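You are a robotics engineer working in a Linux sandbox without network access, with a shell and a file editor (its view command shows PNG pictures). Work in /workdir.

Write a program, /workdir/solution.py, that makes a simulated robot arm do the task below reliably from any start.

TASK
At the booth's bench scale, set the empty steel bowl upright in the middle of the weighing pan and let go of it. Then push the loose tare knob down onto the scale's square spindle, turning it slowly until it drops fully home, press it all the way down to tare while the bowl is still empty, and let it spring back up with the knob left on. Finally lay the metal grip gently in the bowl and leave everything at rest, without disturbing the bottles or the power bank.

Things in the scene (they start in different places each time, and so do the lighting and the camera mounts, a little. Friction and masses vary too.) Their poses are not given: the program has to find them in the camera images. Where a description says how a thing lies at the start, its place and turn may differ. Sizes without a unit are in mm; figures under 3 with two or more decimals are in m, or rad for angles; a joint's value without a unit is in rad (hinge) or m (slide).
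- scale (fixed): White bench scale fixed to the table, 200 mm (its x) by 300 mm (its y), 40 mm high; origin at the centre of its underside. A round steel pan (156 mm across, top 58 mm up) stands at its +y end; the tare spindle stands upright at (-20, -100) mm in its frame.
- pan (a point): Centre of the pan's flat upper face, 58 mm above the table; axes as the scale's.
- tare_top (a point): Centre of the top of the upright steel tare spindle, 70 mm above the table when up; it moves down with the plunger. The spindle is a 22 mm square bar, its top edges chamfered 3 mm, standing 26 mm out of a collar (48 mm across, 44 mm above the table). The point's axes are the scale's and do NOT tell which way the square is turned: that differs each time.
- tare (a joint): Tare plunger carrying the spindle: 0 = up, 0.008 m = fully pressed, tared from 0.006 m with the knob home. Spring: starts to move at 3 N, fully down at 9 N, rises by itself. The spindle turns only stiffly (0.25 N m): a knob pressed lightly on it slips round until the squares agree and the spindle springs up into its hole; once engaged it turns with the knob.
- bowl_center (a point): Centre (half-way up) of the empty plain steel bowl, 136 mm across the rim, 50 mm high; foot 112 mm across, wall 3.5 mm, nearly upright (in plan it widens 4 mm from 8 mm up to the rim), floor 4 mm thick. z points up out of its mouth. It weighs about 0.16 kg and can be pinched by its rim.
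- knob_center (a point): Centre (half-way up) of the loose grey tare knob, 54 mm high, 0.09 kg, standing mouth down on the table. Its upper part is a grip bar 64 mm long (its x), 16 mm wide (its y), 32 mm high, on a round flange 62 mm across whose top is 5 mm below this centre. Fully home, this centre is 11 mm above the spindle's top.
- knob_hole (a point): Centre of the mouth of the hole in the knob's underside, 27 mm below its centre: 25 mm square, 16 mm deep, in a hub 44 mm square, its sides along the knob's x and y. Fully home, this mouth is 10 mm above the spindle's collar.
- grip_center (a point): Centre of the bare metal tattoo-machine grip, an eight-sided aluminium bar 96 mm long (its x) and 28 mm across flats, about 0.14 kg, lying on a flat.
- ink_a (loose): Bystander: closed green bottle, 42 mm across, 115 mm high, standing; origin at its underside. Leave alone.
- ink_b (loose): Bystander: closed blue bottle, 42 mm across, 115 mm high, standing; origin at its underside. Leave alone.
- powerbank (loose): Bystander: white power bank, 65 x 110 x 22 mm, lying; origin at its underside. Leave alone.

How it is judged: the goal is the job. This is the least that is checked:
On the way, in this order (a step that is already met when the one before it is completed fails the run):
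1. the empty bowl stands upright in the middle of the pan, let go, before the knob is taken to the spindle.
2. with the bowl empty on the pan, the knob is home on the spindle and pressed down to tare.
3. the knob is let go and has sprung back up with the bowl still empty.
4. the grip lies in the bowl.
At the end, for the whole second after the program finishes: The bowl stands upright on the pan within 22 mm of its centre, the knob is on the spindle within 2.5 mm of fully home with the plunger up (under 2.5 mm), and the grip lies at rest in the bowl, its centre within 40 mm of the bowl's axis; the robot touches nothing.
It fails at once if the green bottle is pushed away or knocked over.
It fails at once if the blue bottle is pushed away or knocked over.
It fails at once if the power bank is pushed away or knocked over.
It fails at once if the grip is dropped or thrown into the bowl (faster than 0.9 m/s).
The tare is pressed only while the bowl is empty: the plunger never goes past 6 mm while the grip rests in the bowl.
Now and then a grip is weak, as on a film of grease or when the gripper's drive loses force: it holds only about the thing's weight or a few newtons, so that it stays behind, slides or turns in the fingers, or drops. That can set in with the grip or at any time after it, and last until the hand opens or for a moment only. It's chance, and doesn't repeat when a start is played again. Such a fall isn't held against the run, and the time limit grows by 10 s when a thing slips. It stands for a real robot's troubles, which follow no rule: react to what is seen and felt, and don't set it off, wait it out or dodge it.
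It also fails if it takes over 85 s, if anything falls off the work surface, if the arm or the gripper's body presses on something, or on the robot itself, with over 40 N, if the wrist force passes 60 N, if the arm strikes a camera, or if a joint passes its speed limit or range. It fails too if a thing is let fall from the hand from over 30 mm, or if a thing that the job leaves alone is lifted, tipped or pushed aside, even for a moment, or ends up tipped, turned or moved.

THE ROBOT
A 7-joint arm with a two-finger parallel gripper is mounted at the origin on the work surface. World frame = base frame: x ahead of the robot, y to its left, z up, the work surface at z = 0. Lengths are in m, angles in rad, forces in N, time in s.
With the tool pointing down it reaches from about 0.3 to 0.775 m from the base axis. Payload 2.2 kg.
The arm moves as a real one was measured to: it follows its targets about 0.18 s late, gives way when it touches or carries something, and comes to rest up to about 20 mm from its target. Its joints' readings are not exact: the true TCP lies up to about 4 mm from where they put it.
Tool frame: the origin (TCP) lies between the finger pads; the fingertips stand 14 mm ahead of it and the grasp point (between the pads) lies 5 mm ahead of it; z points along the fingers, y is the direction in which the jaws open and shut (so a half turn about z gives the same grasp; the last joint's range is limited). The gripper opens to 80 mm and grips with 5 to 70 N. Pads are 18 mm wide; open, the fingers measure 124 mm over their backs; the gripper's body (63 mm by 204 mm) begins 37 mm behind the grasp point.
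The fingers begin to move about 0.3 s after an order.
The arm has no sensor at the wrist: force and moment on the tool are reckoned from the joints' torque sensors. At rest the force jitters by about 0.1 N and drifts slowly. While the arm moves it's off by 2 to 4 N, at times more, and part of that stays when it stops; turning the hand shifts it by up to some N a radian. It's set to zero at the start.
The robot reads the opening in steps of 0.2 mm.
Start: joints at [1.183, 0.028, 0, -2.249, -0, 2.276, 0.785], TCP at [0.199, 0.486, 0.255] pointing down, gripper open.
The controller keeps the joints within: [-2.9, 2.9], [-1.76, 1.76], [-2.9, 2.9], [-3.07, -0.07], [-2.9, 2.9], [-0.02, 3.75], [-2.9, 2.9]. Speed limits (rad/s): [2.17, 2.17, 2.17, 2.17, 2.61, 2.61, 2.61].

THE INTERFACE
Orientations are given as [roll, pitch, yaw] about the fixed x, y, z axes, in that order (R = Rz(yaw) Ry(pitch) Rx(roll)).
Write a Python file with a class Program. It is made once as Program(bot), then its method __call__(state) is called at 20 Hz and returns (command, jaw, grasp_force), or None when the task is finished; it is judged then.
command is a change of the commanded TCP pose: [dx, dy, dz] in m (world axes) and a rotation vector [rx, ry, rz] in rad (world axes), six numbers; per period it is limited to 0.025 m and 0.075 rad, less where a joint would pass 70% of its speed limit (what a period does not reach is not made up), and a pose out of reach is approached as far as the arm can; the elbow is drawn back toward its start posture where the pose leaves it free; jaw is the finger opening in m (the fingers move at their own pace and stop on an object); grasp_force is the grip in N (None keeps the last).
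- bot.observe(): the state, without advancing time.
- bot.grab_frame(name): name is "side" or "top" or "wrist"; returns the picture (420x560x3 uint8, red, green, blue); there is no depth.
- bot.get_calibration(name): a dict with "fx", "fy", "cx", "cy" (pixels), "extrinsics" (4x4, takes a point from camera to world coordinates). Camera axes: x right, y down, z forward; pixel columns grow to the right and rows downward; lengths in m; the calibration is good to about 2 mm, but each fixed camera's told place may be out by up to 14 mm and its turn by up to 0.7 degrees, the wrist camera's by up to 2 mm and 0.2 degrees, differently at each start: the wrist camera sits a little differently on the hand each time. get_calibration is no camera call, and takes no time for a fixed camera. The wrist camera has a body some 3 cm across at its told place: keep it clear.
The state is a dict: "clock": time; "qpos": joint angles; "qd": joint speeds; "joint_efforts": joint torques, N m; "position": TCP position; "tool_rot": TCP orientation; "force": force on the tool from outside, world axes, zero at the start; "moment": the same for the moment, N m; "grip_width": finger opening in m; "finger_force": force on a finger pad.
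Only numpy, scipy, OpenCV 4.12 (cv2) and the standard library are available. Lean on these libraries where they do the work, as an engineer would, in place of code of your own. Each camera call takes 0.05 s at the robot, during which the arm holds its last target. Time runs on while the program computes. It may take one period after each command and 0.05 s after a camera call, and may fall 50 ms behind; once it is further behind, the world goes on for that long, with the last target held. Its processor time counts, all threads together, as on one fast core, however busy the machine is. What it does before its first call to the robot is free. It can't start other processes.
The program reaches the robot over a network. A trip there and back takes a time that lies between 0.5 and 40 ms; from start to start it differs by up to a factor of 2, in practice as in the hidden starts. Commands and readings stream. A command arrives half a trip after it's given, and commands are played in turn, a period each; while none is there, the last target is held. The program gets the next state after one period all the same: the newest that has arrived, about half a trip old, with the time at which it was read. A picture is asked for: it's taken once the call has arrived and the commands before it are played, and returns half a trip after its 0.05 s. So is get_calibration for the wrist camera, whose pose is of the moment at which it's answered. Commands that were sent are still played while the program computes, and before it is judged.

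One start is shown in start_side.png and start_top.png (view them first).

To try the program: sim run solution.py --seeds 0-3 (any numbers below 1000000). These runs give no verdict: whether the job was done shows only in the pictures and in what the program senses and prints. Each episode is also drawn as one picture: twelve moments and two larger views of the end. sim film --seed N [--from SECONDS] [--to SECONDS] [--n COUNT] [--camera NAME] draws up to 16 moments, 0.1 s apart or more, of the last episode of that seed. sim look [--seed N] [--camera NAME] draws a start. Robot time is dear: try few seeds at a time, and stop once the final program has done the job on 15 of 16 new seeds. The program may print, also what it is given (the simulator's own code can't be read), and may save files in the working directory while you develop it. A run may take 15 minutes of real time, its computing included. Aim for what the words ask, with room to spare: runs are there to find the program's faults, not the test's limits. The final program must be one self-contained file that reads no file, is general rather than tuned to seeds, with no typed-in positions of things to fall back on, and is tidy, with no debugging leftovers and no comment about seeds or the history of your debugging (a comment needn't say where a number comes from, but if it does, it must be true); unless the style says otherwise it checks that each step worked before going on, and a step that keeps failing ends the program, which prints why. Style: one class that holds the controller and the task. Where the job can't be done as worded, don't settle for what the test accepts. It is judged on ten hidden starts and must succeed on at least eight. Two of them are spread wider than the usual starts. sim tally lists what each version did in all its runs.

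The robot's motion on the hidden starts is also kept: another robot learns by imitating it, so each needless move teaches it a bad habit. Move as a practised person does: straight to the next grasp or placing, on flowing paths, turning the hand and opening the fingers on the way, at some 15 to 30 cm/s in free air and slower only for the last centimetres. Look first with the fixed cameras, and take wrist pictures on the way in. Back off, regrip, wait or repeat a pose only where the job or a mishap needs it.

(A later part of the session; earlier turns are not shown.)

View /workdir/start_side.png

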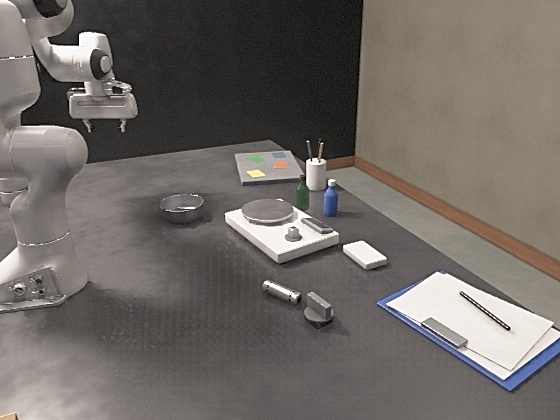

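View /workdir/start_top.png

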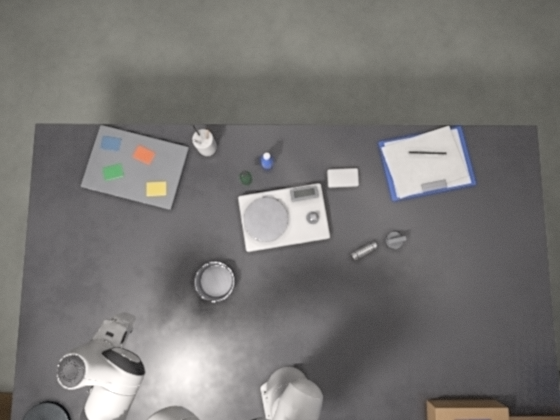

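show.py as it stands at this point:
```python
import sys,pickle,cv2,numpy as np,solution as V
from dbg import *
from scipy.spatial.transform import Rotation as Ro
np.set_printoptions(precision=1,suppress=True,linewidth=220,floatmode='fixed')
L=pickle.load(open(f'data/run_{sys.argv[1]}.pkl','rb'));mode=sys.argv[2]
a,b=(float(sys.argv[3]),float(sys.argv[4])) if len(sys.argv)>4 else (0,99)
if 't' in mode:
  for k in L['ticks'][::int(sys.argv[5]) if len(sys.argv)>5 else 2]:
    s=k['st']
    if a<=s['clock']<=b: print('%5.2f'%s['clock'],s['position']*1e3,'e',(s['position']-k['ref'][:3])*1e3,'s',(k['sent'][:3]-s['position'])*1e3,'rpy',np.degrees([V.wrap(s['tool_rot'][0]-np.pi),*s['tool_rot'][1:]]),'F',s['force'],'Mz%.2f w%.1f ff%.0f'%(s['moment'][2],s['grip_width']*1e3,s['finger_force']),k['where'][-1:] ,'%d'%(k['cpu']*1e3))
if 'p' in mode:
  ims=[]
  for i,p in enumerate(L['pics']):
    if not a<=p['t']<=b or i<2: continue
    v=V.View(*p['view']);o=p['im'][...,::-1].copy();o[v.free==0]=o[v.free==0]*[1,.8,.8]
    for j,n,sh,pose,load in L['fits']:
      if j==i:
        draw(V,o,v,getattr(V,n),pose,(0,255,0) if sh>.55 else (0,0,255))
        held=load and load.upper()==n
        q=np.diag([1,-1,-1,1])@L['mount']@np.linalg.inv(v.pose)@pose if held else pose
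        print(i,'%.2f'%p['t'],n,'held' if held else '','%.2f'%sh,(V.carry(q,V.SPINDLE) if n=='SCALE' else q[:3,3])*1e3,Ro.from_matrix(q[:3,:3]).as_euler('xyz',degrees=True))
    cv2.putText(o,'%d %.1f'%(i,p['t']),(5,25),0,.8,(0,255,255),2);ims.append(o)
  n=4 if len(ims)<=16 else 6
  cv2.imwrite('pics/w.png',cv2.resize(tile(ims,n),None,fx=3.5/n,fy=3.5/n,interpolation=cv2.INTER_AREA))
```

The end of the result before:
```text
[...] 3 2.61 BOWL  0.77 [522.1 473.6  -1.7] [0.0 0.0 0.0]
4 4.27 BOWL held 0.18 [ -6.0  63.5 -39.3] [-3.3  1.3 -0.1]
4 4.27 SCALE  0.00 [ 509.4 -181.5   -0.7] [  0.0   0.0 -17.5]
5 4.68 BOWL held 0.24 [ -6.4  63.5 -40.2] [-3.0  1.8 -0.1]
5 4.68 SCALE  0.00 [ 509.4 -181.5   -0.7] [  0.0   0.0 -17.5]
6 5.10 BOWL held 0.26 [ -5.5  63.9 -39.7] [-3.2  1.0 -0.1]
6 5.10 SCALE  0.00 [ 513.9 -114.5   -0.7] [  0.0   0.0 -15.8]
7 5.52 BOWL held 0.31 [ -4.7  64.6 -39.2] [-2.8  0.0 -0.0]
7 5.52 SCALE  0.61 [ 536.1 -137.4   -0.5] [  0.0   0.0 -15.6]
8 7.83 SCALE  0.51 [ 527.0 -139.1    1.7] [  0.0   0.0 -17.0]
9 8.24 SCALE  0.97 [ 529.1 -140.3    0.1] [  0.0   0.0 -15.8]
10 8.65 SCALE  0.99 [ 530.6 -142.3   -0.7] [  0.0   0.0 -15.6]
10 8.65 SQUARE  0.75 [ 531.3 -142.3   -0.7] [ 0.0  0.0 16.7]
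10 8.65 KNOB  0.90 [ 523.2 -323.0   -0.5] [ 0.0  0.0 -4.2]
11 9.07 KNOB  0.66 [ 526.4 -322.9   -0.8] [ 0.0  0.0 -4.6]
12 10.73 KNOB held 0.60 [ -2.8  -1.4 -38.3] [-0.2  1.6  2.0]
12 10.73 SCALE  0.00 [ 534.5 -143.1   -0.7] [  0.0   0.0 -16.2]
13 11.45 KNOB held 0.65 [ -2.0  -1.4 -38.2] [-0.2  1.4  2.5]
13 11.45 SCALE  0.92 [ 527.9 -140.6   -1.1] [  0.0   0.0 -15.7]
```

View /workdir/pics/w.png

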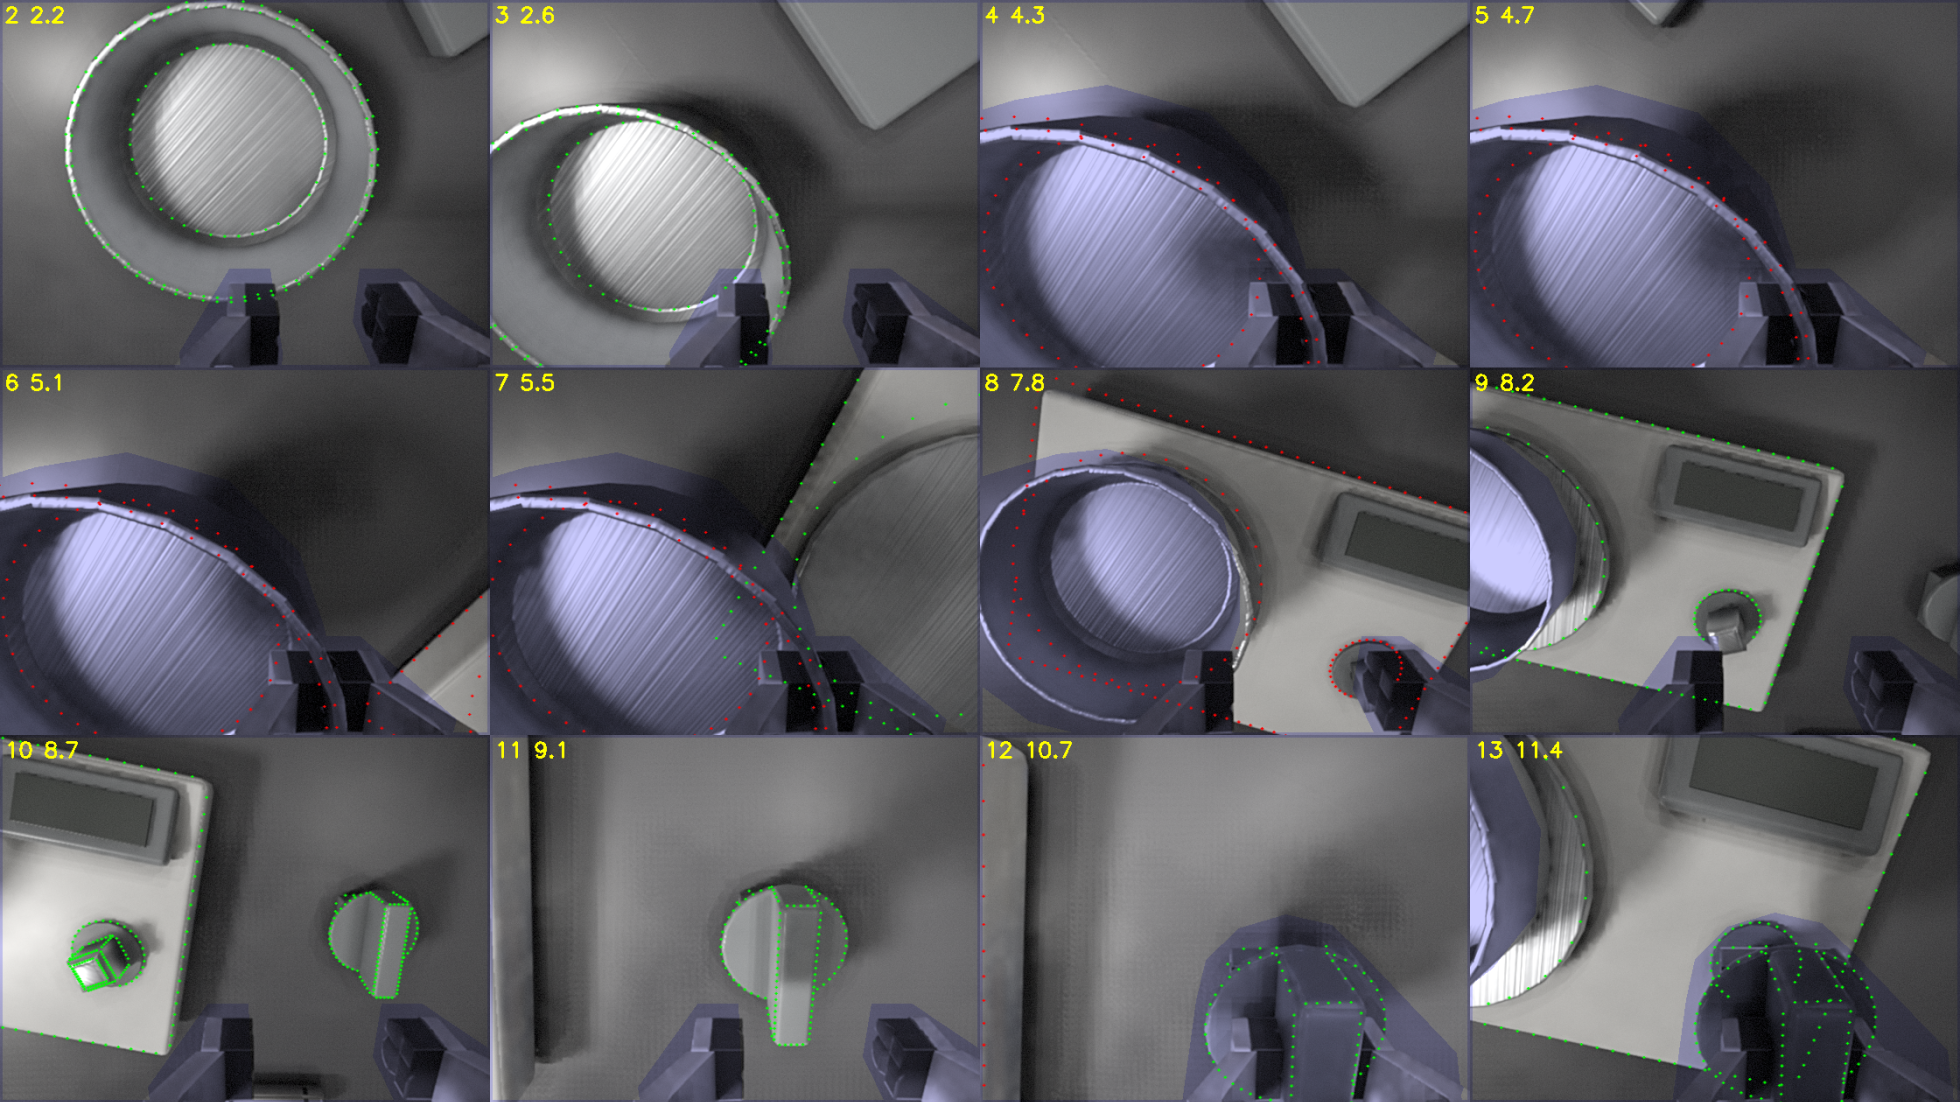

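```bash
cd /workdir; python3 show.py 0 t 0 20 2 | sed 's/  */ /g'; python3 - <<'E'
import pickle,cv2,numpy as np
L=pickle.load(open('data/run_0.pkl','rb'))
cv2.imwrite('pics/w.png',cv2.resize(np.hstack([L['pics'][i]['im'][...,::-1] for i in (5,12,13)]),None,fx=1.15,fy=1.15))
E
```

View /workdir/pics/w.png

View /workdir/pics/film_28_0.png

```text
 0.02 [198.3 485.5 252.1] e [-0.8 0.1 0.3] s [ 0.8 -0.1 -0.3] rpy [ 0.0 0.3 67.8] F [0.1 0.0 0.0] Mz-0.00 w80.6 ff0 ['pick:639'] 672
 0.63 [198.3 485.5 252.1] e [-9.6 1.5 4.2] s [11.8 -1.9 -5.1] rpy [ 0.0 0.3 67.8] F [-0.1 -0.1 -0.0] Mz0.01 w80.6 ff0 ['pick:639'] 0
 0.73 [198.8 485.3 251.9] e [-22.0 3.4 9.6] s [ 25.3 -3.9 -11.0] rpy [-0.0 0.3 67.7] F [-0.5 0.5 0.1] Mz-0.00 w80.6 ff0 ['pick:639'] 0
 0.83 [203.2 483.9 250.2] e [-34.8 4.7 15.3] s [ 38.7 -5.1 -17.1] rpy [-0.0 0.3 67.2] F [-2.0 1.2 1.8] Mz-0.01 w80.6 ff0 ['pick:639'] 0
 0.93 [213.9 481.0 245.7] e [-45.1 5.2 20.1] s [ 49.3 -5.4 -22.0] rpy [-0.1 0.2 66.0] F [-1.4 0.4 0.6] Mz0.03 w75.1 ff0 ['pick:639'] 0
 1.03 [229.8 476.2 238.3] e [-53.3 4.3 23.1] s [ 57.7 -4.2 -25.1] rpy [-0.1 0.1 64.3] F [-0.3 1.1 0.8] Mz-0.04 w65.6 ff0 ['pick:639'] 0
 1.13 [249.7 470.5 228.9] e [-60.0 2.9 25.3] s [ 64.6 -2.2 -27.3] rpy [-0.2 0.1 62.3] F [-0.9 0.8 -0.9] Mz-0.02 w55.6 ff0 ['pick:639'] 0
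 1.23 [272.6 465.3 218.7] e [-65.5 2.2 27.5] s [ 70.4 -1.2 -29.5] rpy [-0.1 0.1 60.2] F [ 0.2 -0.5 -0.5] Mz0.00 w45.6 ff0 ['pick:639'] 0
 1.33 [297.9 460.7 208.0] e [-69.6 2.3 29.6] s [ 74.8 -0.9 -31.7] rpy [ 0.1 0.1 57.9] F [-1.3 -0.0 1.1] Mz0.05 w35.6 ff0 ['pick:639'] 1
 1.43 [325.3 456.2 196.6] e [-72.1 2.6 31.1] s [ 77.6 -0.9 -33.4] rpy [ 0.4 0.1 55.5] F [-0.4 1.3 -0.2] Mz-0.03 w30.6 ff0 ['pick:639'] 0
 1.53 [354.0 451.5 184.4] e [-73.0 2.7 31.8] s [ 78.8 -0.7 -34.3] rpy [ 0.7 0.1 52.9] F [-0.8 0.1 0.5] Mz0.04 w30.2 ff0 ['pick:639'] 0
 1.63 [383.4 446.8 171.7] e [-72.3 2.5 31.6] s [ 78.4 -0.2 -34.2] rpy [ 0.9 0.1 50.3] F [ 1.6 -0.2 -0.2] Mz-0.06 w30.0 ff0 ['pick:639'] 0
 1.73 [412.8 442.1 158.8] e [-69.9 2.2 30.4] s [ 76.5 0.6 -33.2] rpy [ 1.1 0.2 47.7] F [ 1.5 0.1 -1.3] Mz-0.06 w30.0 ff0 ['pick:639'] 0
 1.83 [441.9 437.8 146.0] e [-65.5 1.9 28.4] s [ 72.5 1.2 -31.3] rpy [ 1.3 0.0 45.1] F [ 2.2 -0.4 -0.5] Mz-0.08 w30.0 ff0 ['pick:639'] 0
 1.93 [470.2 434.1 133.4] e [-59.0 1.7 25.2] s [ 66.4 1.8 -28.3] rpy [ 1.4 -0.3 42.6] F [ 2.6 -0.2 -0.7] Mz-0.11 w30.0 ff0 ['pick:639'] 0
 2.03 [496.9 430.8 121.2] e [-50.5 1.3 20.9] s [ 58.2 2.8 -24.1] rpy [ 1.5 -0.7 40.4] F [ 2.2 0.7 -1.6] Mz-0.10 w30.0 ff0 ['pick:639'] 0
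 2.13 [520.5 427.2 109.9] e [-42.3 1.4 17.1] s [ 50.4 3.7 -19.9] rpy [ 1.6 -0.8 38.7] F [ 1.9 -0.1 -2.8] Mz-0.08 w30.0 ff0 ['pick:639'] 19
 2.30 [551.3 422.6 95.2] e [-13.9 0.7 7.8] s [21.9 6.1 -9.6] rpy [ 1.8 -0.6 36.6] F [ 0.9 0.1 -0.7] Mz-0.02 w30.0 ff0 ['pick:644'] 0
 2.40 [562.1 421.8 89.4] e [-0.1 2.8 8.0] s [ 7.3 5.1 -8.5] rpy [ 1.9 -0.5 35.9] F [ 1.6 -1.0 -2.0] Mz-0.03 w30.0 ff0 ['pick:644'] 0
 2.50 [567.9 421.6 84.7] e [ 7.4 3.6 10.6] s [ -1.8 4.1 -10.1] rpy [ 2.2 -0.5 35.4] F [ 2.6 -1.5 -1.5] Mz-0.08 w30.0 ff0 ['pick:644'] 0
 2.66 [566.8 421.0 77.0] e [ 6.5 2.7 14.3] s [ -2.5 3.7 -13.8] rpy [ 2.7 0.1 35.2] F [ 4.1 -1.8 -0.5] Mz-0.18 w30.0 ff0 ['pick:644'] 0
 2.76 [564.5 421.5 73.0] e [ 4.7 2.7 19.2] s [ -1.5 2.4 -19.4] rpy [ 2.9 0.4 35.1] F [ 4.4 -2.0 -0.4] Mz-0.19 w30.0 ff0 ['pick:644'] 0
 2.86 [562.5 422.0 67.5] e [ 3.1 2.8 21.5] s [ -0.1 1.3 -23.2] rpy [ 3.0 0.6 34.9] F [ 3.4 -2.2 0.2] Mz-0.13 w30.0 ff0 ['pick:644'] 0
 2.96 [561.6 422.5 59.4] e [ 2.6 2.8 19.3] s [ 0.3 0.2 -22.2] rpy [ 3.1 0.5 34.8] F [ 4.4 -1.6 1.0] Mz-0.19 w30.0 ff0 ['pick:644'] 0
 3.06 [561.0 422.4 49.5] e [ 2.2 2.5 12.1] s [ 0.3 -0.3 -15.3] rpy [ 3.2 0.4 34.6] F [ 6.0 -0.8 -0.6] Mz-0.31 w30.0 ff0 ['pick:644'] 0
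 3.16 [560.4 421.8 39.9] e [1.6 1.9 2.6] s [ 0.5 -0.3 -4.4] rpy [ 3.2 0.2 34.5] F [ 5.1 -2.2 -1.2] Mz-0.22 w30.0 ff0 ['wait_for:441'] 0
 3.26 [559.9 421.3 33.2] e [ 1.1 1.3 -4.0] s [0.8 0.1 4.8] rpy [ 3.3 0.2 34.3] F [ 4.9 -2.0 -0.1] Mz-0.23 w30.0 ff0 ['wait_for:441'] 1
 3.36 [559.8 421.2 31.3] e [ 1.0 1.3 -6.0] s [ 0.6 -0.1 9.3] rpy [ 3.3 0.1 34.2] F [ 4.1 -2.2 0.1] Mz-0.19 w30.0 ff0 ['wait_for:441'] 0
 3.46 [560.1 421.6 31.8] e [ 1.3 1.6 -5.4] s [-0.0 -1.0 10.4] rpy [ 3.4 0.0 34.1] F [ 3.8 -2.0 0.3] Mz-0.16 w28.4 ff0 ['wait_for:441'] 0
 3.56 [560.4 421.9 33.0] e [ 1.6 1.9 -4.3] s [-0.9 -1.9 10.4] rpy [ 3.3 -0.1 34.2] F [ 3.3 -1.8 -0.6] Mz-0.15 w20.0 ff0 ['wait_for:441'] 0
 3.66 [560.9 422.3 34.6] e [ 2.1 2.4 -2.6] s [-2.2 -3.2 9.1] rpy [ 3.1 -0.2 34.2] F [ 3.4 -2.2 -1.7] Mz-0.14 w10.2 ff0 ['wait_for:441'] 0
 3.76 [561.2 422.9 36.3] e [ 2.4 3.6 -2.4] s [-2.9 -5.1 8.5] rpy [ 3.1 -0.3 34.3] F [ 2.9 -2.2 -1.9] Mz-0.07 w3.9 ff49 ['bring:674'] 10
 3.86 [561.3 423.1 37.2] e [ 2.1 9.1 -11.4] s [ -3.4 -11.5 17.0] rpy [ 3.0 -0.4 34.3] F [ 3.0 -2.2 -2.4] Mz-0.12 w3.9 ff49 ['bring:674'] 0
 3.96 [561.2 422.3 37.6] e [ 1.6 18.3 -27.3] s [ -3.0 -21.2 33.3] rpy [ 3.0 -0.3 34.3] F [ 2.9 -1.2 -3.0] Mz-0.13 w3.9 ff49 ['bring:674'] 0
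 4.06 [561.8 418.9 40.5] e [ 1.3 29.2 -43.1] s [ -2.8 -32.4 50.2] rpy [ 2.9 -0.3 34.0] F [ 2.5 0.9 -4.5] Mz-0.15 w3.9 ff49 ['bring:674'] 0
 4.16 [563.9 411.9 49.3] e [ 2.4 40.3 -51.8] s [ -4.2 -43.9 59.8] rpy [ 2.8 -0.5 33.4] F [ 3.1 1.0 -4.7] Mz-0.19 w3.9 ff49 ['bring:674'] 0
 4.32 [569.6 392.6 77.0] e [ 6.6 49.6 -38.7] s [ -9.4 -54.3 47.7] rpy [ 3.0 -0.9 31.8] F [ 3.8 -0.5 -5.0] Mz-0.21 w3.9 ff49 ['bring:674'] 0
 4.42 [572.1 377.0 96.0] e [ 7.7 59.0 -21.4] s [-11.5 -64.6 30.9] rpy [ 3.2 -1.0 30.6] F [ 2.9 0.3 -4.7] Mz-0.14 w3.9 ff49 ['bring:674'] 0
 4.52 [573.3 356.7 110.8] e [ 7.4 65.9 -6.5] s [-11.8 -72.1 15.8] rpy [ 3.2 -1.0 29.0] F [ 3.8 -0.9 -1.0] Mz-0.17 w3.9 ff49 ['bring:674'] 0
 4.62 [573.0 330.7 118.9] e [ 5.0 77.9 1.6] s [ -9.9 -82.5 7.1] rpy [ 3.1 -0.5 27.1] F [ 2.4 -0.4 -1.3] Mz-0.09 w3.9 ff49 ['bring:674'] 39
 4.78 [572.0 283.5 120.1] e [ 2.4 61.1 2.7] s [ -7.4 -67.5 5.6] rpy [ 2.8 0.6 23.5] F [ 3.8 -2.9 -2.7] Mz-0.16 w3.9 ff49 ['bring:674'] 0
 4.88 [572.0 259.4 117.8] e [ 0.7 68.0 0.5] s [ -5.7 -74.6 7.8] rpy [ 2.5 0.8 21.5] F [ 4.1 -0.9 -2.9] Mz-0.19 w3.9 ff49 ['bring:674'] 0
 4.98 [572.8 231.4 115.3] e [-0.3 71.2 -2.0] s [ -4.8 -77.8 10.6] rpy [ 2.2 0.8 19.4] F [ 3.6 -2.0 -3.6] Mz-0.17 w3.9 ff49 ['bring:674'] 0
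 5.15 [575.3 177.6 113.9] e [ 0.1 57.2 -3.4] s [ -5.4 -63.6 12.3] rpy [ 1.8 0.8 15.9] F [ 3.6 -4.7 -2.6] Mz-0.18 w3.9 ff49 ['bring:674'] 0
 5.25 [576.1 150.5 114.9] e [-0.7 59.6 -2.5] s [ -4.7 -65.9 11.5] rpy [ 1.9 0.8 14.2] F [ 4.1 -3.8 -2.4] Mz-0.20 w3.9 ff49 ['bring:674'] 0
 5.35 [576.6 124.6 116.0] e [-1.8 61.7 -1.4] s [ -3.6 -68.1 10.5] rpy [ 2.0 0.7 12.2] F [ 4.5 -1.6 -2.8] Mz-0.24 w3.9 ff49 ['bring:674'] 0
 5.45 [577.2 95.9 116.7] e [-3.8 66.3 -0.7] s [ -1.6 -72.4 9.7] rpy [ 2.1 0.7 10.1] F [ 5.0 -3.9 -2.1] Mz-0.27 w3.9 ff49 ['bring:674'] 37
 5.62 [578.2 49.2 117.3] e [-6.7 42.1 -0.1] s [ 1.5 -47.6 9.1] rpy [2.2 0.6 7.0] F [ 4.1 -4.8 -2.7] Mz-0.22 w3.9 ff49 ['bring:674'] 0
 5.72 [578.7 28.4 117.6] e [-11.0 40.7 0.2] s [ 6.1 -45.9 8.8] rpy [2.3 0.6 5.4] F [ 6.4 -4.9 -3.4] Mz-0.39 w3.9 ff49 ['bring:674'] 0
 5.82 [579.6 8.4 117.8] e [-15.3 36.4 0.4] s [ 11.0 -41.2 8.5] rpy [2.4 0.5 3.8] F [ 5.0 -2.9 -3.1] Mz-0.28 w3.9 ff49 ['bring:674'] 0
 5.92 [580.0 -11.0 118.2] e [-19.4 28.6 2.3] s [ 16.8 -32.9 6.5] rpy [2.5 0.4 2.4] F [ 5.8 -5.7 -3.1] Mz-0.38 w3.9 ff49 ['set_down:690'] 0
 6.02 [581.8 -28.2 120.0] e [-20.9 18.5 8.0] s [ 20.6 -21.9 0.1] rpy [2.5 0.1 1.2] F [ 5.1 -4.1 -3.3] Mz-0.36 w3.9 ff49 ['set_down:690'] 0
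 6.12 [585.6 -41.8 122.2] e [-18.2 7.1 15.1] s [20.9 -8.8 -9.2] rpy [ 2.6 -0.4 0.2] F [ 5.0 -3.9 -3.8] Mz-0.34 w3.9 ff49 ['set_down:690'] 0
 6.22 [590.1 -50.6 121.7] e [-13.6 -1.7 19.4] s [ 19.4 2.1 -16.9] rpy [ 2.5 -0.7 -0.4] F [ 6.2 -5.9 -2.4] Mz-0.43 w3.9 ff49 ['set_down:690'] 0
 6.32 [594.0 -53.2 116.9] e [-9.7 -4.2 4.9] s [18.5 6.4 -4.0] rpy [ 2.6 -0.6 -0.5] F [ 5.6 -5.5 -1.5] Mz-0.39 w3.9 ff49 ['set_down:694'] 0
 6.42 [597.1 -50.9 109.0] e [-6.7 -2.0 0.6] s [17.0 4.2 0.3] rpy [ 2.8 -0.2 -0.3] F [ 5.4 -6.3 -2.1] Mz-0.40 w3.9 ff49 ['set_down:694'] 0
 6.52 [601.0 -47.4 103.8] e [-2.8 1.5 -2.1] s [13.1 -0.8 3.0] rpy [ 2.9 -0.1 0.0] F [ 5.2 -6.0 -2.2] Mz-0.37 w3.9 ff49 ['set_down:694'] 0
 6.62 [604.7 -44.9 102.9] e [ 0.9 4.0 -0.5] s [ 7.9 -5.4 1.4] rpy [ 3.1 -0.3 0.2] F [ 4.8 -5.5 -1.9] Mz-0.33 w3.9 ff49 ['set_down:694'] 0
 6.72 [606.2 -44.7 102.7] e [2.5 4.2 0.6] s [ 5.6 -6.5 0.3] rpy [ 3.2 -0.4 0.2] F [ 4.8 -4.7 -2.0] Mz-0.33 w3.9 ff49 ['wait_for:441'] 0
 6.82 [605.8 -46.6 101.9] e [ 2.1 2.3 -0.2] s [ 6.0 -4.6 1.1] rpy [ 3.4 -0.3 -0.1] F [ 4.5 -4.3 -2.2] Mz-0.32 w3.9 ff49 ['wait_for:441'] 0
 6.92 [605.2 -48.8 100.7] e [ 1.4 0.1 -1.4] s [ 6.6 -2.5 2.3] rpy [ 3.6 -0.2 -0.3] F [ 4.9 -3.6 -1.8] Mz-0.34 w3.9 ff49 ['wait_for:441'] 0
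 7.02 [604.8 -49.8 99.9] e [ 1.1 -0.8 -2.2] s [ 7.0 -1.5 3.1] rpy [ 3.7 -0.2 -0.5] F [ 4.8 -3.9 -2.1] Mz-0.34 w3.9 ff49 ['wait_for:441'] 0
 7.12 [604.9 -49.5 99.8] e [ 1.2 -0.6 -3.7] s [ 6.6 -0.8 6.9] rpy [ 3.9 -0.2 -0.5] F [ 4.5 -3.8 -0.4] Mz-0.34 w9.5 ff0 ['pick:639'] 26
 7.22 [605.6 -48.9 100.2] e [ 1.8 0.0 -13.2] s [ 5.3 -0.9 18.3] rpy [ 4.0 -0.3 -0.5] F [ 4.6 -3.9 -0.5] Mz-0.34 w18.8 ff0 ['pick:639'] 0
 7.32 [606.8 -48.4 101.2] e [ 3.2 1.2 -27.9] s [ 3.3 -2.2 34.0] rpy [ 3.9 -0.4 -0.2] F [ 4.6 -5.0 -1.7] Mz-0.38 w27.7 ff0 ['pick:639'] 0
 7.42 [609.0 -48.2 105.7] e [ 7.0 8.0 -41.0] s [-1.3 -9.1 48.3] rpy [ 3.6 -0.8 0.4] F [ 4.7 -5.6 -3.0] Mz-0.37 w29.7 ff0 ['pick:639'] 0
 7.52 [610.6 -48.3 116.3] e [ 11.8 20.5 -45.7] s [ -7.0 -21.9 54.4] rpy [ 3.4 -1.1 0.8] F [ 6.9 -4.4 -3.2] Mz-0.46 w35.4 ff0 ['pick:639'] 0
 7.62 [610.8 -51.1 133.2] e [ 16.3 35.4 -37.9] s [-12.5 -37.6 47.6] rpy [ 3.4 -1.1 1.0] F [ 7.6 -3.1 -3.0] Mz-0.50 w42.7 ff0 ['pick:639'] 1
 7.72 [609.4 -60.1 153.1] e [ 20.2 48.2 -19.0] s [-17.5 -51.3 28.8] rpy [ 3.5 -1.1 0.7] F [ 7.3 -2.7 -2.5] Mz-0.47 w43.8 ff0 ['pick:639'] 0
 7.88 [603.9 -90.7 178.1] e [22.8 50.2 6.0] s [-21.1 -53.9 2.1] rpy [ 3.1 -1.2 -1.1] F [ 6.6 -4.7 1.0] Mz-0.45 w44.0 ff0 ['pick:639'] 0
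 7.98 [ 599.5 -110.6 182.1] e [25.1 57.5 10.0] s [-23.9 -61.4 -3.1] rpy [ 2.8 -1.2 -2.0] F [ 6.4 -4.5 0.8] Mz-0.44 w44.0 ff0 ['pick:639'] 0
 8.08 [ 592.6 -133.0 180.2] e [25.0 62.8 8.0] s [-24.3 -66.9 -1.6] rpy [ 2.5 -0.9 -2.5] F [ 7.6 -3.0 -0.3] Mz-0.46 w44.0 ff0 ['pick:639'] 0
 8.18 [ 583.6 -159.3 177.9] e [24.7 71.9 9.3] s [-24.1 -75.5 -3.0] rpy [ 2.2 -0.6 -2.9] F [ 6.6 -4.7 -0.7] Mz-0.44 w44.0 ff0 ['pick:639'] 23
 8.34 [ 569.4 -202.5 177.6] e [16.7 53.9 21.1] s [-16.4 -58.1 -15.4] rpy [ 1.8 -0.5 -3.8] F [ 5.1 -7.3 1.6] Mz-0.38 w44.0 ff0 ['pick:639'] 0
 8.44 [ 560.8 -224.5 176.4] e [13.6 54.4 37.4] s [-13.2 -58.9 -32.3] rpy [ 1.6 -0.4 -4.2] F [ 5.6 -5.4 1.1] Mz-0.37 w44.0 ff0 ['pick:639'] 0
 8.54 [ 550.8 -246.6 170.0] e [ 8.2 51.1 50.2] s [ -7.4 -55.8 -45.7] rpy [ 1.5 -0.1 -4.5] F [ 6.5 -4.2 0.9] Mz-0.43 w44.0 ff0 ['pick:639'] 0
 8.70 [ 537.8 -281.2 146.8] e [ 3.5 34.0 48.5] s [ -1.5 -39.2 -45.1] rpy [ 0.9 0.1 -5.1] F [ 4.9 -6.3 0.8] Mz-0.36 w44.0 ff0 ['pick:644'] 0
 8.80 [ 532.3 -297.5 128.7] e [ 5.1 24.5 42.7] s [ -1.8 -30.1 -40.6] rpy [ 0.5 0.5 -5.3] F [ 6.5 -5.7 0.0] Mz-0.42 w44.0 ff0 ['pick:644'] 1
 8.90 [ 527.9 -310.5 110.5] e [ 4.5 12.5 31.5] s [ 0.3 -18.4 -31.3] rpy [ 0.0 0.6 -5.2] F [ 5.9 -6.1 -0.3] Mz-0.37 w44.0 ff0 ['pick:644'] 0
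 9.00 [ 523.1 -319.9 93.6] e [-0.3 3.2 25.2] s [ 6.6 -8.4 -25.0] rpy [-0.3 0.8 -4.9] F [ 4.8 -7.7 0.6] Mz-0.35 w44.0 ff0 ['pick:644'] 20
 9.17 [ 519.2 -325.1 74.7] e [-4.8 -2.1 15.1] s [ 12.1 -2.2 -13.7] rpy [-0.3 0.8 -4.5] F [ 4.4 -7.3 -0.2] Mz-0.34 w44.0 ff0 ['pick:644'] 0
 9.27 [ 520.5 -324.1 69.2] e [-4.4 -1.1 18.0] s [ 12.0 -2.9 -16.5] rpy [-0.3 0.7 -4.4] F [ 4.1 -7.4 1.9] Mz-0.30 w44.0 ff0 ['pick:644'] 1
 9.37 [ 522.9 -322.0 64.4] e [-2.8 0.9 19.9] s [ 10.3 -5.6 -19.5] rpy [-0.2 0.4 -4.2] F [ 5.6 -6.7 1.1] Mz-0.36 w44.0 ff0 ['pick:644'] 0
 9.47 [ 524.7 -320.4 58.3] e [-1.6 2.5 18.1] s [ 8.8 -8.2 -19.6] rpy [-0.1 0.2 -4.0] F [ 5.3 -7.3 0.6] Mz-0.36 w44.0 ff0 ['pick:644'] 0
 9.57 [ 525.4 -320.2 50.9] e [-1.0 2.7 11.6] s [ 8.0 -9.6 -14.8] rpy [-0.1 0.1 -4.0] F [ 5.3 -7.0 0.4] Mz-0.35 w44.0 ff0 ['wait_for:441'] 0
 9.67 [ 525.5 -321.1 43.4] e [-0.9 1.8 4.2] s [ 8.2 -9.2 -7.5] rpy [-0.0 0.1 -4.1] F [ 4.8 -8.1 0.9] Mz-0.37 w44.0 ff0 ['wait_for:441'] 0
 9.77 [ 525.4 -322.7 37.9] e [-1.0 0.2 -1.4] s [ 8.7 -7.3 -0.5] rpy [ 0.0 0.1 -4.2] F [ 5.0 -8.1 0.3] Mz-0.37 w44.0 ff0 ['wait_for:441'] 1
 9.87 [ 526.0 -324.3 36.0] e [-0.5 -1.4 -3.2] s [ 8.3 -4.8 3.2] rpy [ 0.1 0.0 -4.4] F [ 5.4 -7.8 0.8] Mz-0.38 w44.0 ff0 ['wait_for:441'] 0
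 9.97 [ 527.3 -325.2 37.1] e [ 0.9 -2.3 -2.1] s [ 6.4 -2.8 2.8] rpy [ 0.1 -0.2 -4.4] F [ 4.7 -8.7 0.8] Mz-0.37 w38.6 ff0 ['wait_for:441'] 0
10.07 [ 528.4 -325.0 37.6] e [ 2.0 -2.1 -1.6] s [ 4.3 -2.3 2.5] rpy [ 0.1 -0.3 -4.4] F [ 4.4 -8.5 0.4] Mz-0.35 w29.1 ff0 ['wait_for:441'] 0
10.17 [ 529.1 -324.1 37.6] e [ 2.6 -1.2 -1.6] s [ 3.1 -3.0 2.7] rpy [ 0.2 -0.3 -4.3] F [ 5.0 -8.1 0.8] Mz-0.37 w19.1 ff0 ['wait_for:441'] 0
10.27 [ 529.6 -323.5 37.8] e [ 2.9 -5.2 -6.8] s [1.6 0.9 8.3] rpy [ 0.2 -0.4 -4.3] F [ 4.8 -9.1 0.5] Mz-0.40 w15.9 ff40 ['bring:674'] 0
10.37 [ 529.6 -323.4 37.7] e [ 2.5 -17.6 -20.5] s [ 1.5 13.4 22.4] rpy [ 0.2 -0.4 -4.2] F [ 4.6 -9.2 1.1] Mz-0.40 w15.9 ff40 ['bring:674'] 0
10.47 [ 530.6 -322.4 38.4] e [ 2.7 -35.1 -38.2] s [ 1.2 31.5 40.9] rpy [ 0.2 -0.4 -4.0] F [ 4.8 -8.9 -1.7] Mz-0.40 w15.9 ff40 ['bring:674'] 0
10.57 [ 534.1 -317.5 43.6] e [ 5.2 -52.9 -52.8] s [-1.7 50.2 56.3] rpy [ 0.1 -0.7 -3.8] F [ 5.0 -9.6 -2.5] Mz-0.42 w15.9 ff40 ['bring:674'] 0
10.67 [ 538.3 -305.3 56.1] e [ 8.2 -73.7 -61.8] s [-5.4 69.5 64.6] rpy [ 0.1 -1.0 -3.6] F [ 6.5 -9.9 -2.2] Mz-0.48 w15.9 ff40 ['bring:674'] 29
10.83 [ 545.4 -269.9 89.2] e [ 14.6 -63.8 -37.7] s [-12.6 62.5 42.5] rpy [ 0.3 -1.2 -2.8] F [ 5.8 -6.6 -0.0] Mz-0.40 w15.9 ff40 ['bring:674'] 1
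10.93 [ 547.1 -247.1 106.9] e [ 15.6 -64.7 -20.8] s [-14.4 64.2 26.3] rpy [ 0.4 -1.3 -2.4] F [ 5.1 -7.4 -3.0] Mz-0.38 w15.9 ff40 ['bring:674'] 0
11.03 [ 547.2 -220.7 120.6] e [ 15.3 -58.4 -6.9] s [-15.0 58.7 12.4] rpy [ 0.5 -1.5 -2.1] F [ 6.2 -7.5 -2.0] Mz-0.43 w15.9 ff40 ['finish:436'] 1
11.13 [ 545.4 -193.0 127.7] e [ 13.1 -44.8 2.0] s [-14.1 45.6 3.1] rpy [ 0.7 -1.3 -1.9] F [ 4.7 -7.8 -1.2] Mz-0.37 w15.9 ff40 ['finish:436'] 0
11.23 [ 542.1 -167.8 129.1] e [ 9.8 -26.4 6.4] s [-12.9 26.9 -2.0] rpy [ 0.9 -1.0 -1.9] F [ 4.7 -6.9 -2.2] Mz-0.38 w15.9 ff40 ['finish:436'] 0
11.33 [ 539.2 -149.2 127.1] e [ 6.9 -8.1 7.9] s [-12.2 7.0 -4.0] rpy [ 1.0 -0.9 -1.9] F [ 4.1 -6.6 -2.4] Mz-0.34 w15.9 ff40 ['finish:436'] 1
11.50 [ 533.6 -137.5 119.9] e [2.3 3.1 5.4] s [-7.0 -6.4 -0.6] rpy [ 0.7 -1.1 -2.1] F [ 5.2 -5.6 -2.1] Mz-0.37 w15.9 ff40 ['finish:436'] 1
11.60 [ 530.5 -137.9 116.9] e [0.6 2.1 5.2] s [-3.8 -6.1 0.2] rpy [ 0.6 -1.2 -2.2] F [ 5.6 -5.3 -1.3] Mz-0.38 w15.9 ff40 ['finish:436'] 0
11.70 [ 528.8 -139.2 115.3] e [-0.3 0.3 5.0] s [-1.7 -4.5 0.1] rpy [ 0.5 -1.3 -2.5] F [ 6.0 -5.3 -1.2] Mz-0.40 w15.9 ff40 ['finish:436'] 0
11.80 [ 527.8 -140.1 114.5] e [-1.2 -0.6 5.8] s [ 0.2 -3.2 -1.0] rpy [ 0.4 -1.4 -2.7] F [ 6.6 -5.3 -1.3] Mz-0.43 w15.9 ff40 ['tare:743'] 0
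11.90 [ 527.4 -140.1 114.1] e [-1.6 -0.6 7.0] s [ 1.1 -2.7 -2.3] rpy [ 0.3 -1.4 -2.9] F [ 7.0 -5.4 -1.5] Mz-0.45 w15.9 ff40 ['tare:743'] 0
12.00 [ 527.4 -140.2 113.8] e [-1.6 -0.7 7.0] s [ 1.6 -2.3 -2.3] rpy [ 0.3 -1.4 -2.9] F [ 7.0 -5.6 -1.4] Mz-0.44 w15.9 ff40 ['tare:743'] 0
12.10 [ 527.3 -140.2 112.9] e [-1.7 -0.8 7.0] s [ 2.1 -1.9 -2.3] rpy [ 0.2 -1.4 -2.8] F [ 6.8 -5.7 -1.3] Mz-0.42 w15.9 ff40 ['tare:743'] 0
12.20 [ 527.1 -140.3 111.9] e [-1.9 -0.9 7.0] s [ 2.8 -1.6 -2.3] rpy [ 0.1 -1.3 -2.6] F [ 6.7 -5.5 -1.4] Mz-0.43 w15.9 ff40 ['tare:743'] 0
12.30 [ 527.0 -140.0 111.0] e [-1.9 -0.6 7.0] s [ 3.3 -1.7 -2.3] rpy [-0.1 -1.3 -2.3] F [ 6.0 -5.4 -1.2] Mz-0.40 w15.9 ff40 ['tare:743'] 0
12.40 [ 527.3 -138.9 110.1] e [-1.5 0.5 7.0] s [ 3.3 -3.2 -2.3] rpy [-0.1 -1.3 -1.2] F [ 5.2 -5.7 -0.9] Mz-0.35 w15.9 ff40 ['tare:743'] 0
12.50 [ 527.6 -137.5 109.1] e [-1.2 1.8 7.0] s [ 3.2 -5.3 -2.3] rpy [-0.0 -1.3 0.5] F [ 6.6 -5.6 -0.8] Mz-0.42 w15.9 ff40 ['tare:743'] 0
12.60 [ 527.7 -137.1 108.1] e [-1.1 2.2 7.0] s [ 3.4 -6.4 -2.3] rpy [ 0.1 -1.3 2.5] F [ 6.6 -4.8 -0.6] Mz-0.38 w15.9 ff40 ['tare:743'] 0
12.70 [ 527.3 -137.9 107.2] e [-1.4 1.4 7.0] s [ 3.9 -5.9 -2.3] rpy [ 0.2 -1.4 4.6] F [ 6.4 -4.3 -0.9] Mz-0.36 w15.9 ff40 ['tare:743'] 0
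12.80 [ 526.9 -139.0 106.2] e [-1.8 0.2 7.0] s [ 4.3 -4.7 -2.3] rpy [ 0.2 -1.4 6.4] F [ 7.2 -3.0 -0.9] Mz-0.41 w15.9 ff40 ['tare:743'] 0
12.90 [ 526.7 -139.8 105.4] e [-2.0 -0.6 7.0] s [ 4.4 -3.9 -2.3] rpy [ 0.2 -1.4 8.2] F [ 7.0 -3.6 0.2] Mz-0.38 w15.9 ff40 ['tare:743'] 0
13.00 [ 527.0 -139.9 105.0] e [-1.7 -0.7 7.0] s [ 4.2 -3.8 -2.3] rpy [ 0.2 -1.5 9.8] F [ 7.2 -3.8 0.5] Mz-0.38 w15.9 ff40 ['tare:743'] 0
13.10 [ 527.1 -139.6 104.6] e [-1.6 -0.4 7.0] s [ 4.0 -4.1 -2.3] rpy [ 0.2 -1.6 11.3] F [ 7.4 -3.6 0.6] Mz-0.37 w15.9 ff40 ['tare:743'] 0
13.20 [ 527.1 -139.2 104.3] e [-1.5 -0.0 7.0] s [ 3.9 -4.5 -2.3] rpy [ 0.2 -1.6 12.6] F [ 7.1 -3.9 1.1] Mz-0.36 w15.9 ff40 ['tare:743'] 0
13.30 [ 527.2 -139.0 104.2] e [-1.5 0.2 7.0] s [ 3.9 -4.7 -2.3] rpy [ 0.2 -1.6 13.5] F [ 6.7 -4.8 0.5] Mz-0.33 w15.9 ff40 ['tare:743'] 0
13.40 [ 527.2 -138.9 104.1] e [-1.5 0.3 7.0] s [ 3.9 -4.8 -2.3] rpy [ 0.1 -1.6 14.0] F [ 5.9 -4.5 0.8] Mz-0.30 w15.9 ff40 ['tare:743'] 0
13.50 [ 527.2 -138.9 104.1] e [-1.5 0.4 7.0] s [ 3.9 -4.9 -2.3] rpy [ 0.1 -1.6 14.3] F [ 5.8 -4.2 0.9] Mz-0.28 w15.9 ff40 ['tare:743'] 0
13.60 [ 527.2 -138.9 104.1] e [-1.5 0.3 7.0] s [ 3.9 -4.9 -2.3] rpy [ 0.1 -1.6 14.3] F [ 5.8 -4.2 1.0] Mz-0.29 w15.9 ff40 ['tare:743'] 0
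13.70 [ 527.2 -138.9 104.1] e [-1.5 0.4 7.0] s [ 3.9 -4.9 -2.3] rpy [ 0.1 -1.6 14.3] F [ 5.9 -4.2 0.9] Mz-0.30 w15.9 ff40 ['tare:743'] 0
13.80 [ 527.2 -138.9 104.1] e [-1.5 0.4 7.0] s [ 3.9 -4.9 -2.3] rpy [ 0.1 -1.6 14.3] F [ 5.9 -4.2 0.9] Mz-0.29 w15.9 ff40 ['tare:743'] 0
13.90 [ 527.2 -138.8 104.1] e [-1.5 0.4 7.0] s [ 3.9 -4.9 -2.3] rpy [ 0.1 -1.6 14.3] F [ 5.9 -4.2 1.0] Mz-0.28 w15.9 ff40 ['tare:743'] 0
14.00 [ 527.2 -138.9 104.1] e [-1.5 0.4 7.0] s [ 3.9 -4.9 -2.3] rpy [ 0.1 -1.6 14.3] F [ 5.9 -4.2 1.0] Mz-0.28 w15.9 ff40 ['tare:743'] 0
14.10 [ 527.2 -138.8 104.1] e [-1.5 0.4 7.0] s [ 3.9 -4.9 -2.3] rpy [ 0.1 -1.6 14.3] F [ 5.8 -4.2 1.1] Mz-0.28 w15.9 ff40 ['tare:743'] 0
14.20 [ 527.2 -138.8 104.1] e [-1.5 0.4 7.0] s [ 3.9 -4.9 -2.3] rpy [ 0.1 -1.6 14.3] F [ 5.9 -4.2 1.1] Mz-0.29 w15.9 ff40 ['tare:743'] 1
14.30 [ 527.2 -138.8 104.1] e [-1.5 0.4 7.0] s [ 3.9 -4.9 -2.3] rpy [ 0.1 -1.6 14.3] F [ 5.9 -4.2 1.1] Mz-0.28 w15.9 ff40 ['tare:743'] 0
14.40 [ 527.2 -138.9 104.1] e [-1.5 0.4 7.0] s [ 3.9 -4.9 -2.3] rpy [ 0.1 -1.6 14.3] F [ 5.9 -4.2 1.2] Mz-0.29 w15.9 ff40 ['tare:743'] 0
14.50 [ 527.2 -138.9 104.1] e [-1.5 0.4 7.0] s [ 3.9 -4.9 -2.3] rpy [ 0.1 -1.6 14.3] F [ 5.7 -4.1 1.3] Mz-0.28 w15.9 ff40 ['tare:743'] 0
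14.60 [ 527.2 -138.9 104.0] e [-1.4 0.3 7.0] s [ 3.9 -4.9 -2.3] rpy [ 0.1 -1.6 14.3] F [ 5.7 -4.1 1.3] Mz-0.28 w15.9 ff40 ['tare:743'] 0
14.70 [ 527.2 -138.9 104.0] e [-1.4 0.3 7.0] s [ 3.9 -4.8 -2.3] rpy [ 0.1 -1.6 14.3] F [ 5.7 -4.1 1.3] Mz-0.27 w15.9 ff40 ['tare:743'] 0
14.80 [ 527.2 -138.9 103.8] e [-1.4 0.3 7.0] s [ 3.9 -4.9 -2.3] rpy [ 0.2 -1.5 14.3] F [ 6.5 -3.8 0.3] Mz-0.29 w15.9 ff40 ['tare:743'] 0
14.90 [ 527.4 -138.9 103.2] e [-1.2 0.3 7.0] s [ 3.7 -4.8 -2.3] rpy [ 0.2 -1.5 14.3] F [ 6.4 -4.0 0.4] Mz-0.30 w15.9 ff40 ['tare:743'] 0
15.00 [ 527.5 -138.9 102.4] e [-1.1 0.3 7.0] s [ 3.6 -4.8 -2.3] rpy [ 0.2 -1.5 14.3] F [ 6.2 -3.8 0.2] Mz-0.29 w15.9 ff40 ['tare:743'] 0
15.10 [ 527.5 -138.9 101.7] e [-1.1 0.3 7.0] s [ 3.5 -4.8 -2.3] rpy [ 0.2 -1.4 14.3] F [ 6.2 -3.9 0.7] Mz-0.28 w15.9 ff40 ['tare:743'] 0
15.20 [ 527.6 -138.9 101.1] e [-1.1 0.3 7.0] s [ 3.5 -4.8 -2.3] rpy [ 0.3 -1.4 14.3] F [ 6.0 -4.2 1.0] Mz-0.28 w15.9 ff40 ['tare:743'] 0
15.30 [ 527.6 -138.9 100.6] e [-1.0 0.3 7.0] s [ 3.5 -4.8 -2.3] rpy [ 0.3 -1.3 14.3] F [ 6.3 -4.3 0.9] Mz-0.28 w15.9 ff40 ['tare:743'] 0
15.40 [ 527.6 -138.9 100.1] e [-1.0 0.3 7.0] s [ 3.5 -4.8 -2.3] rpy [ 0.3 -1.3 14.3] F [ 6.2 -4.3 0.7] Mz-0.28 w15.9 ff40 ['tare:743'] 0
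15.50 [ 527.6 -138.9 99.6] e [-1.0 0.3 7.0] s [ 3.4 -4.8 -2.3] rpy [ 0.3 -1.3 14.3] F [ 6.0 -4.4 0.8] Mz-0.27 w15.9 ff40 ['tare:743'] 0
15.60 [ 527.7 -138.9 99.3] e [-1.0 0.3 7.0] s [ 3.4 -4.8 -2.3] rpy [ 0.3 -1.3 14.3] F [ 6.3 -4.6 0.7] Mz-0.28 w15.9 ff40 ['tare:743'] 0
15.70 [ 527.7 -138.9 99.0] e [-1.0 0.3 7.0] s [ 3.4 -4.8 -2.3] rpy [ 0.4 -1.2 14.3] F [ 6.8 -4.2 0.7] Mz-0.30 w15.9 ff40 ['tare:743'] 0
15.80 [ 527.7 -138.9 98.7] e [-1.0 0.3 7.0] s [ 3.4 -4.8 -2.3] rpy [ 0.4 -1.2 14.3] F [ 6.9 -4.2 0.5] Mz-0.30 w15.9 ff40 ['tare:743'] 0
```

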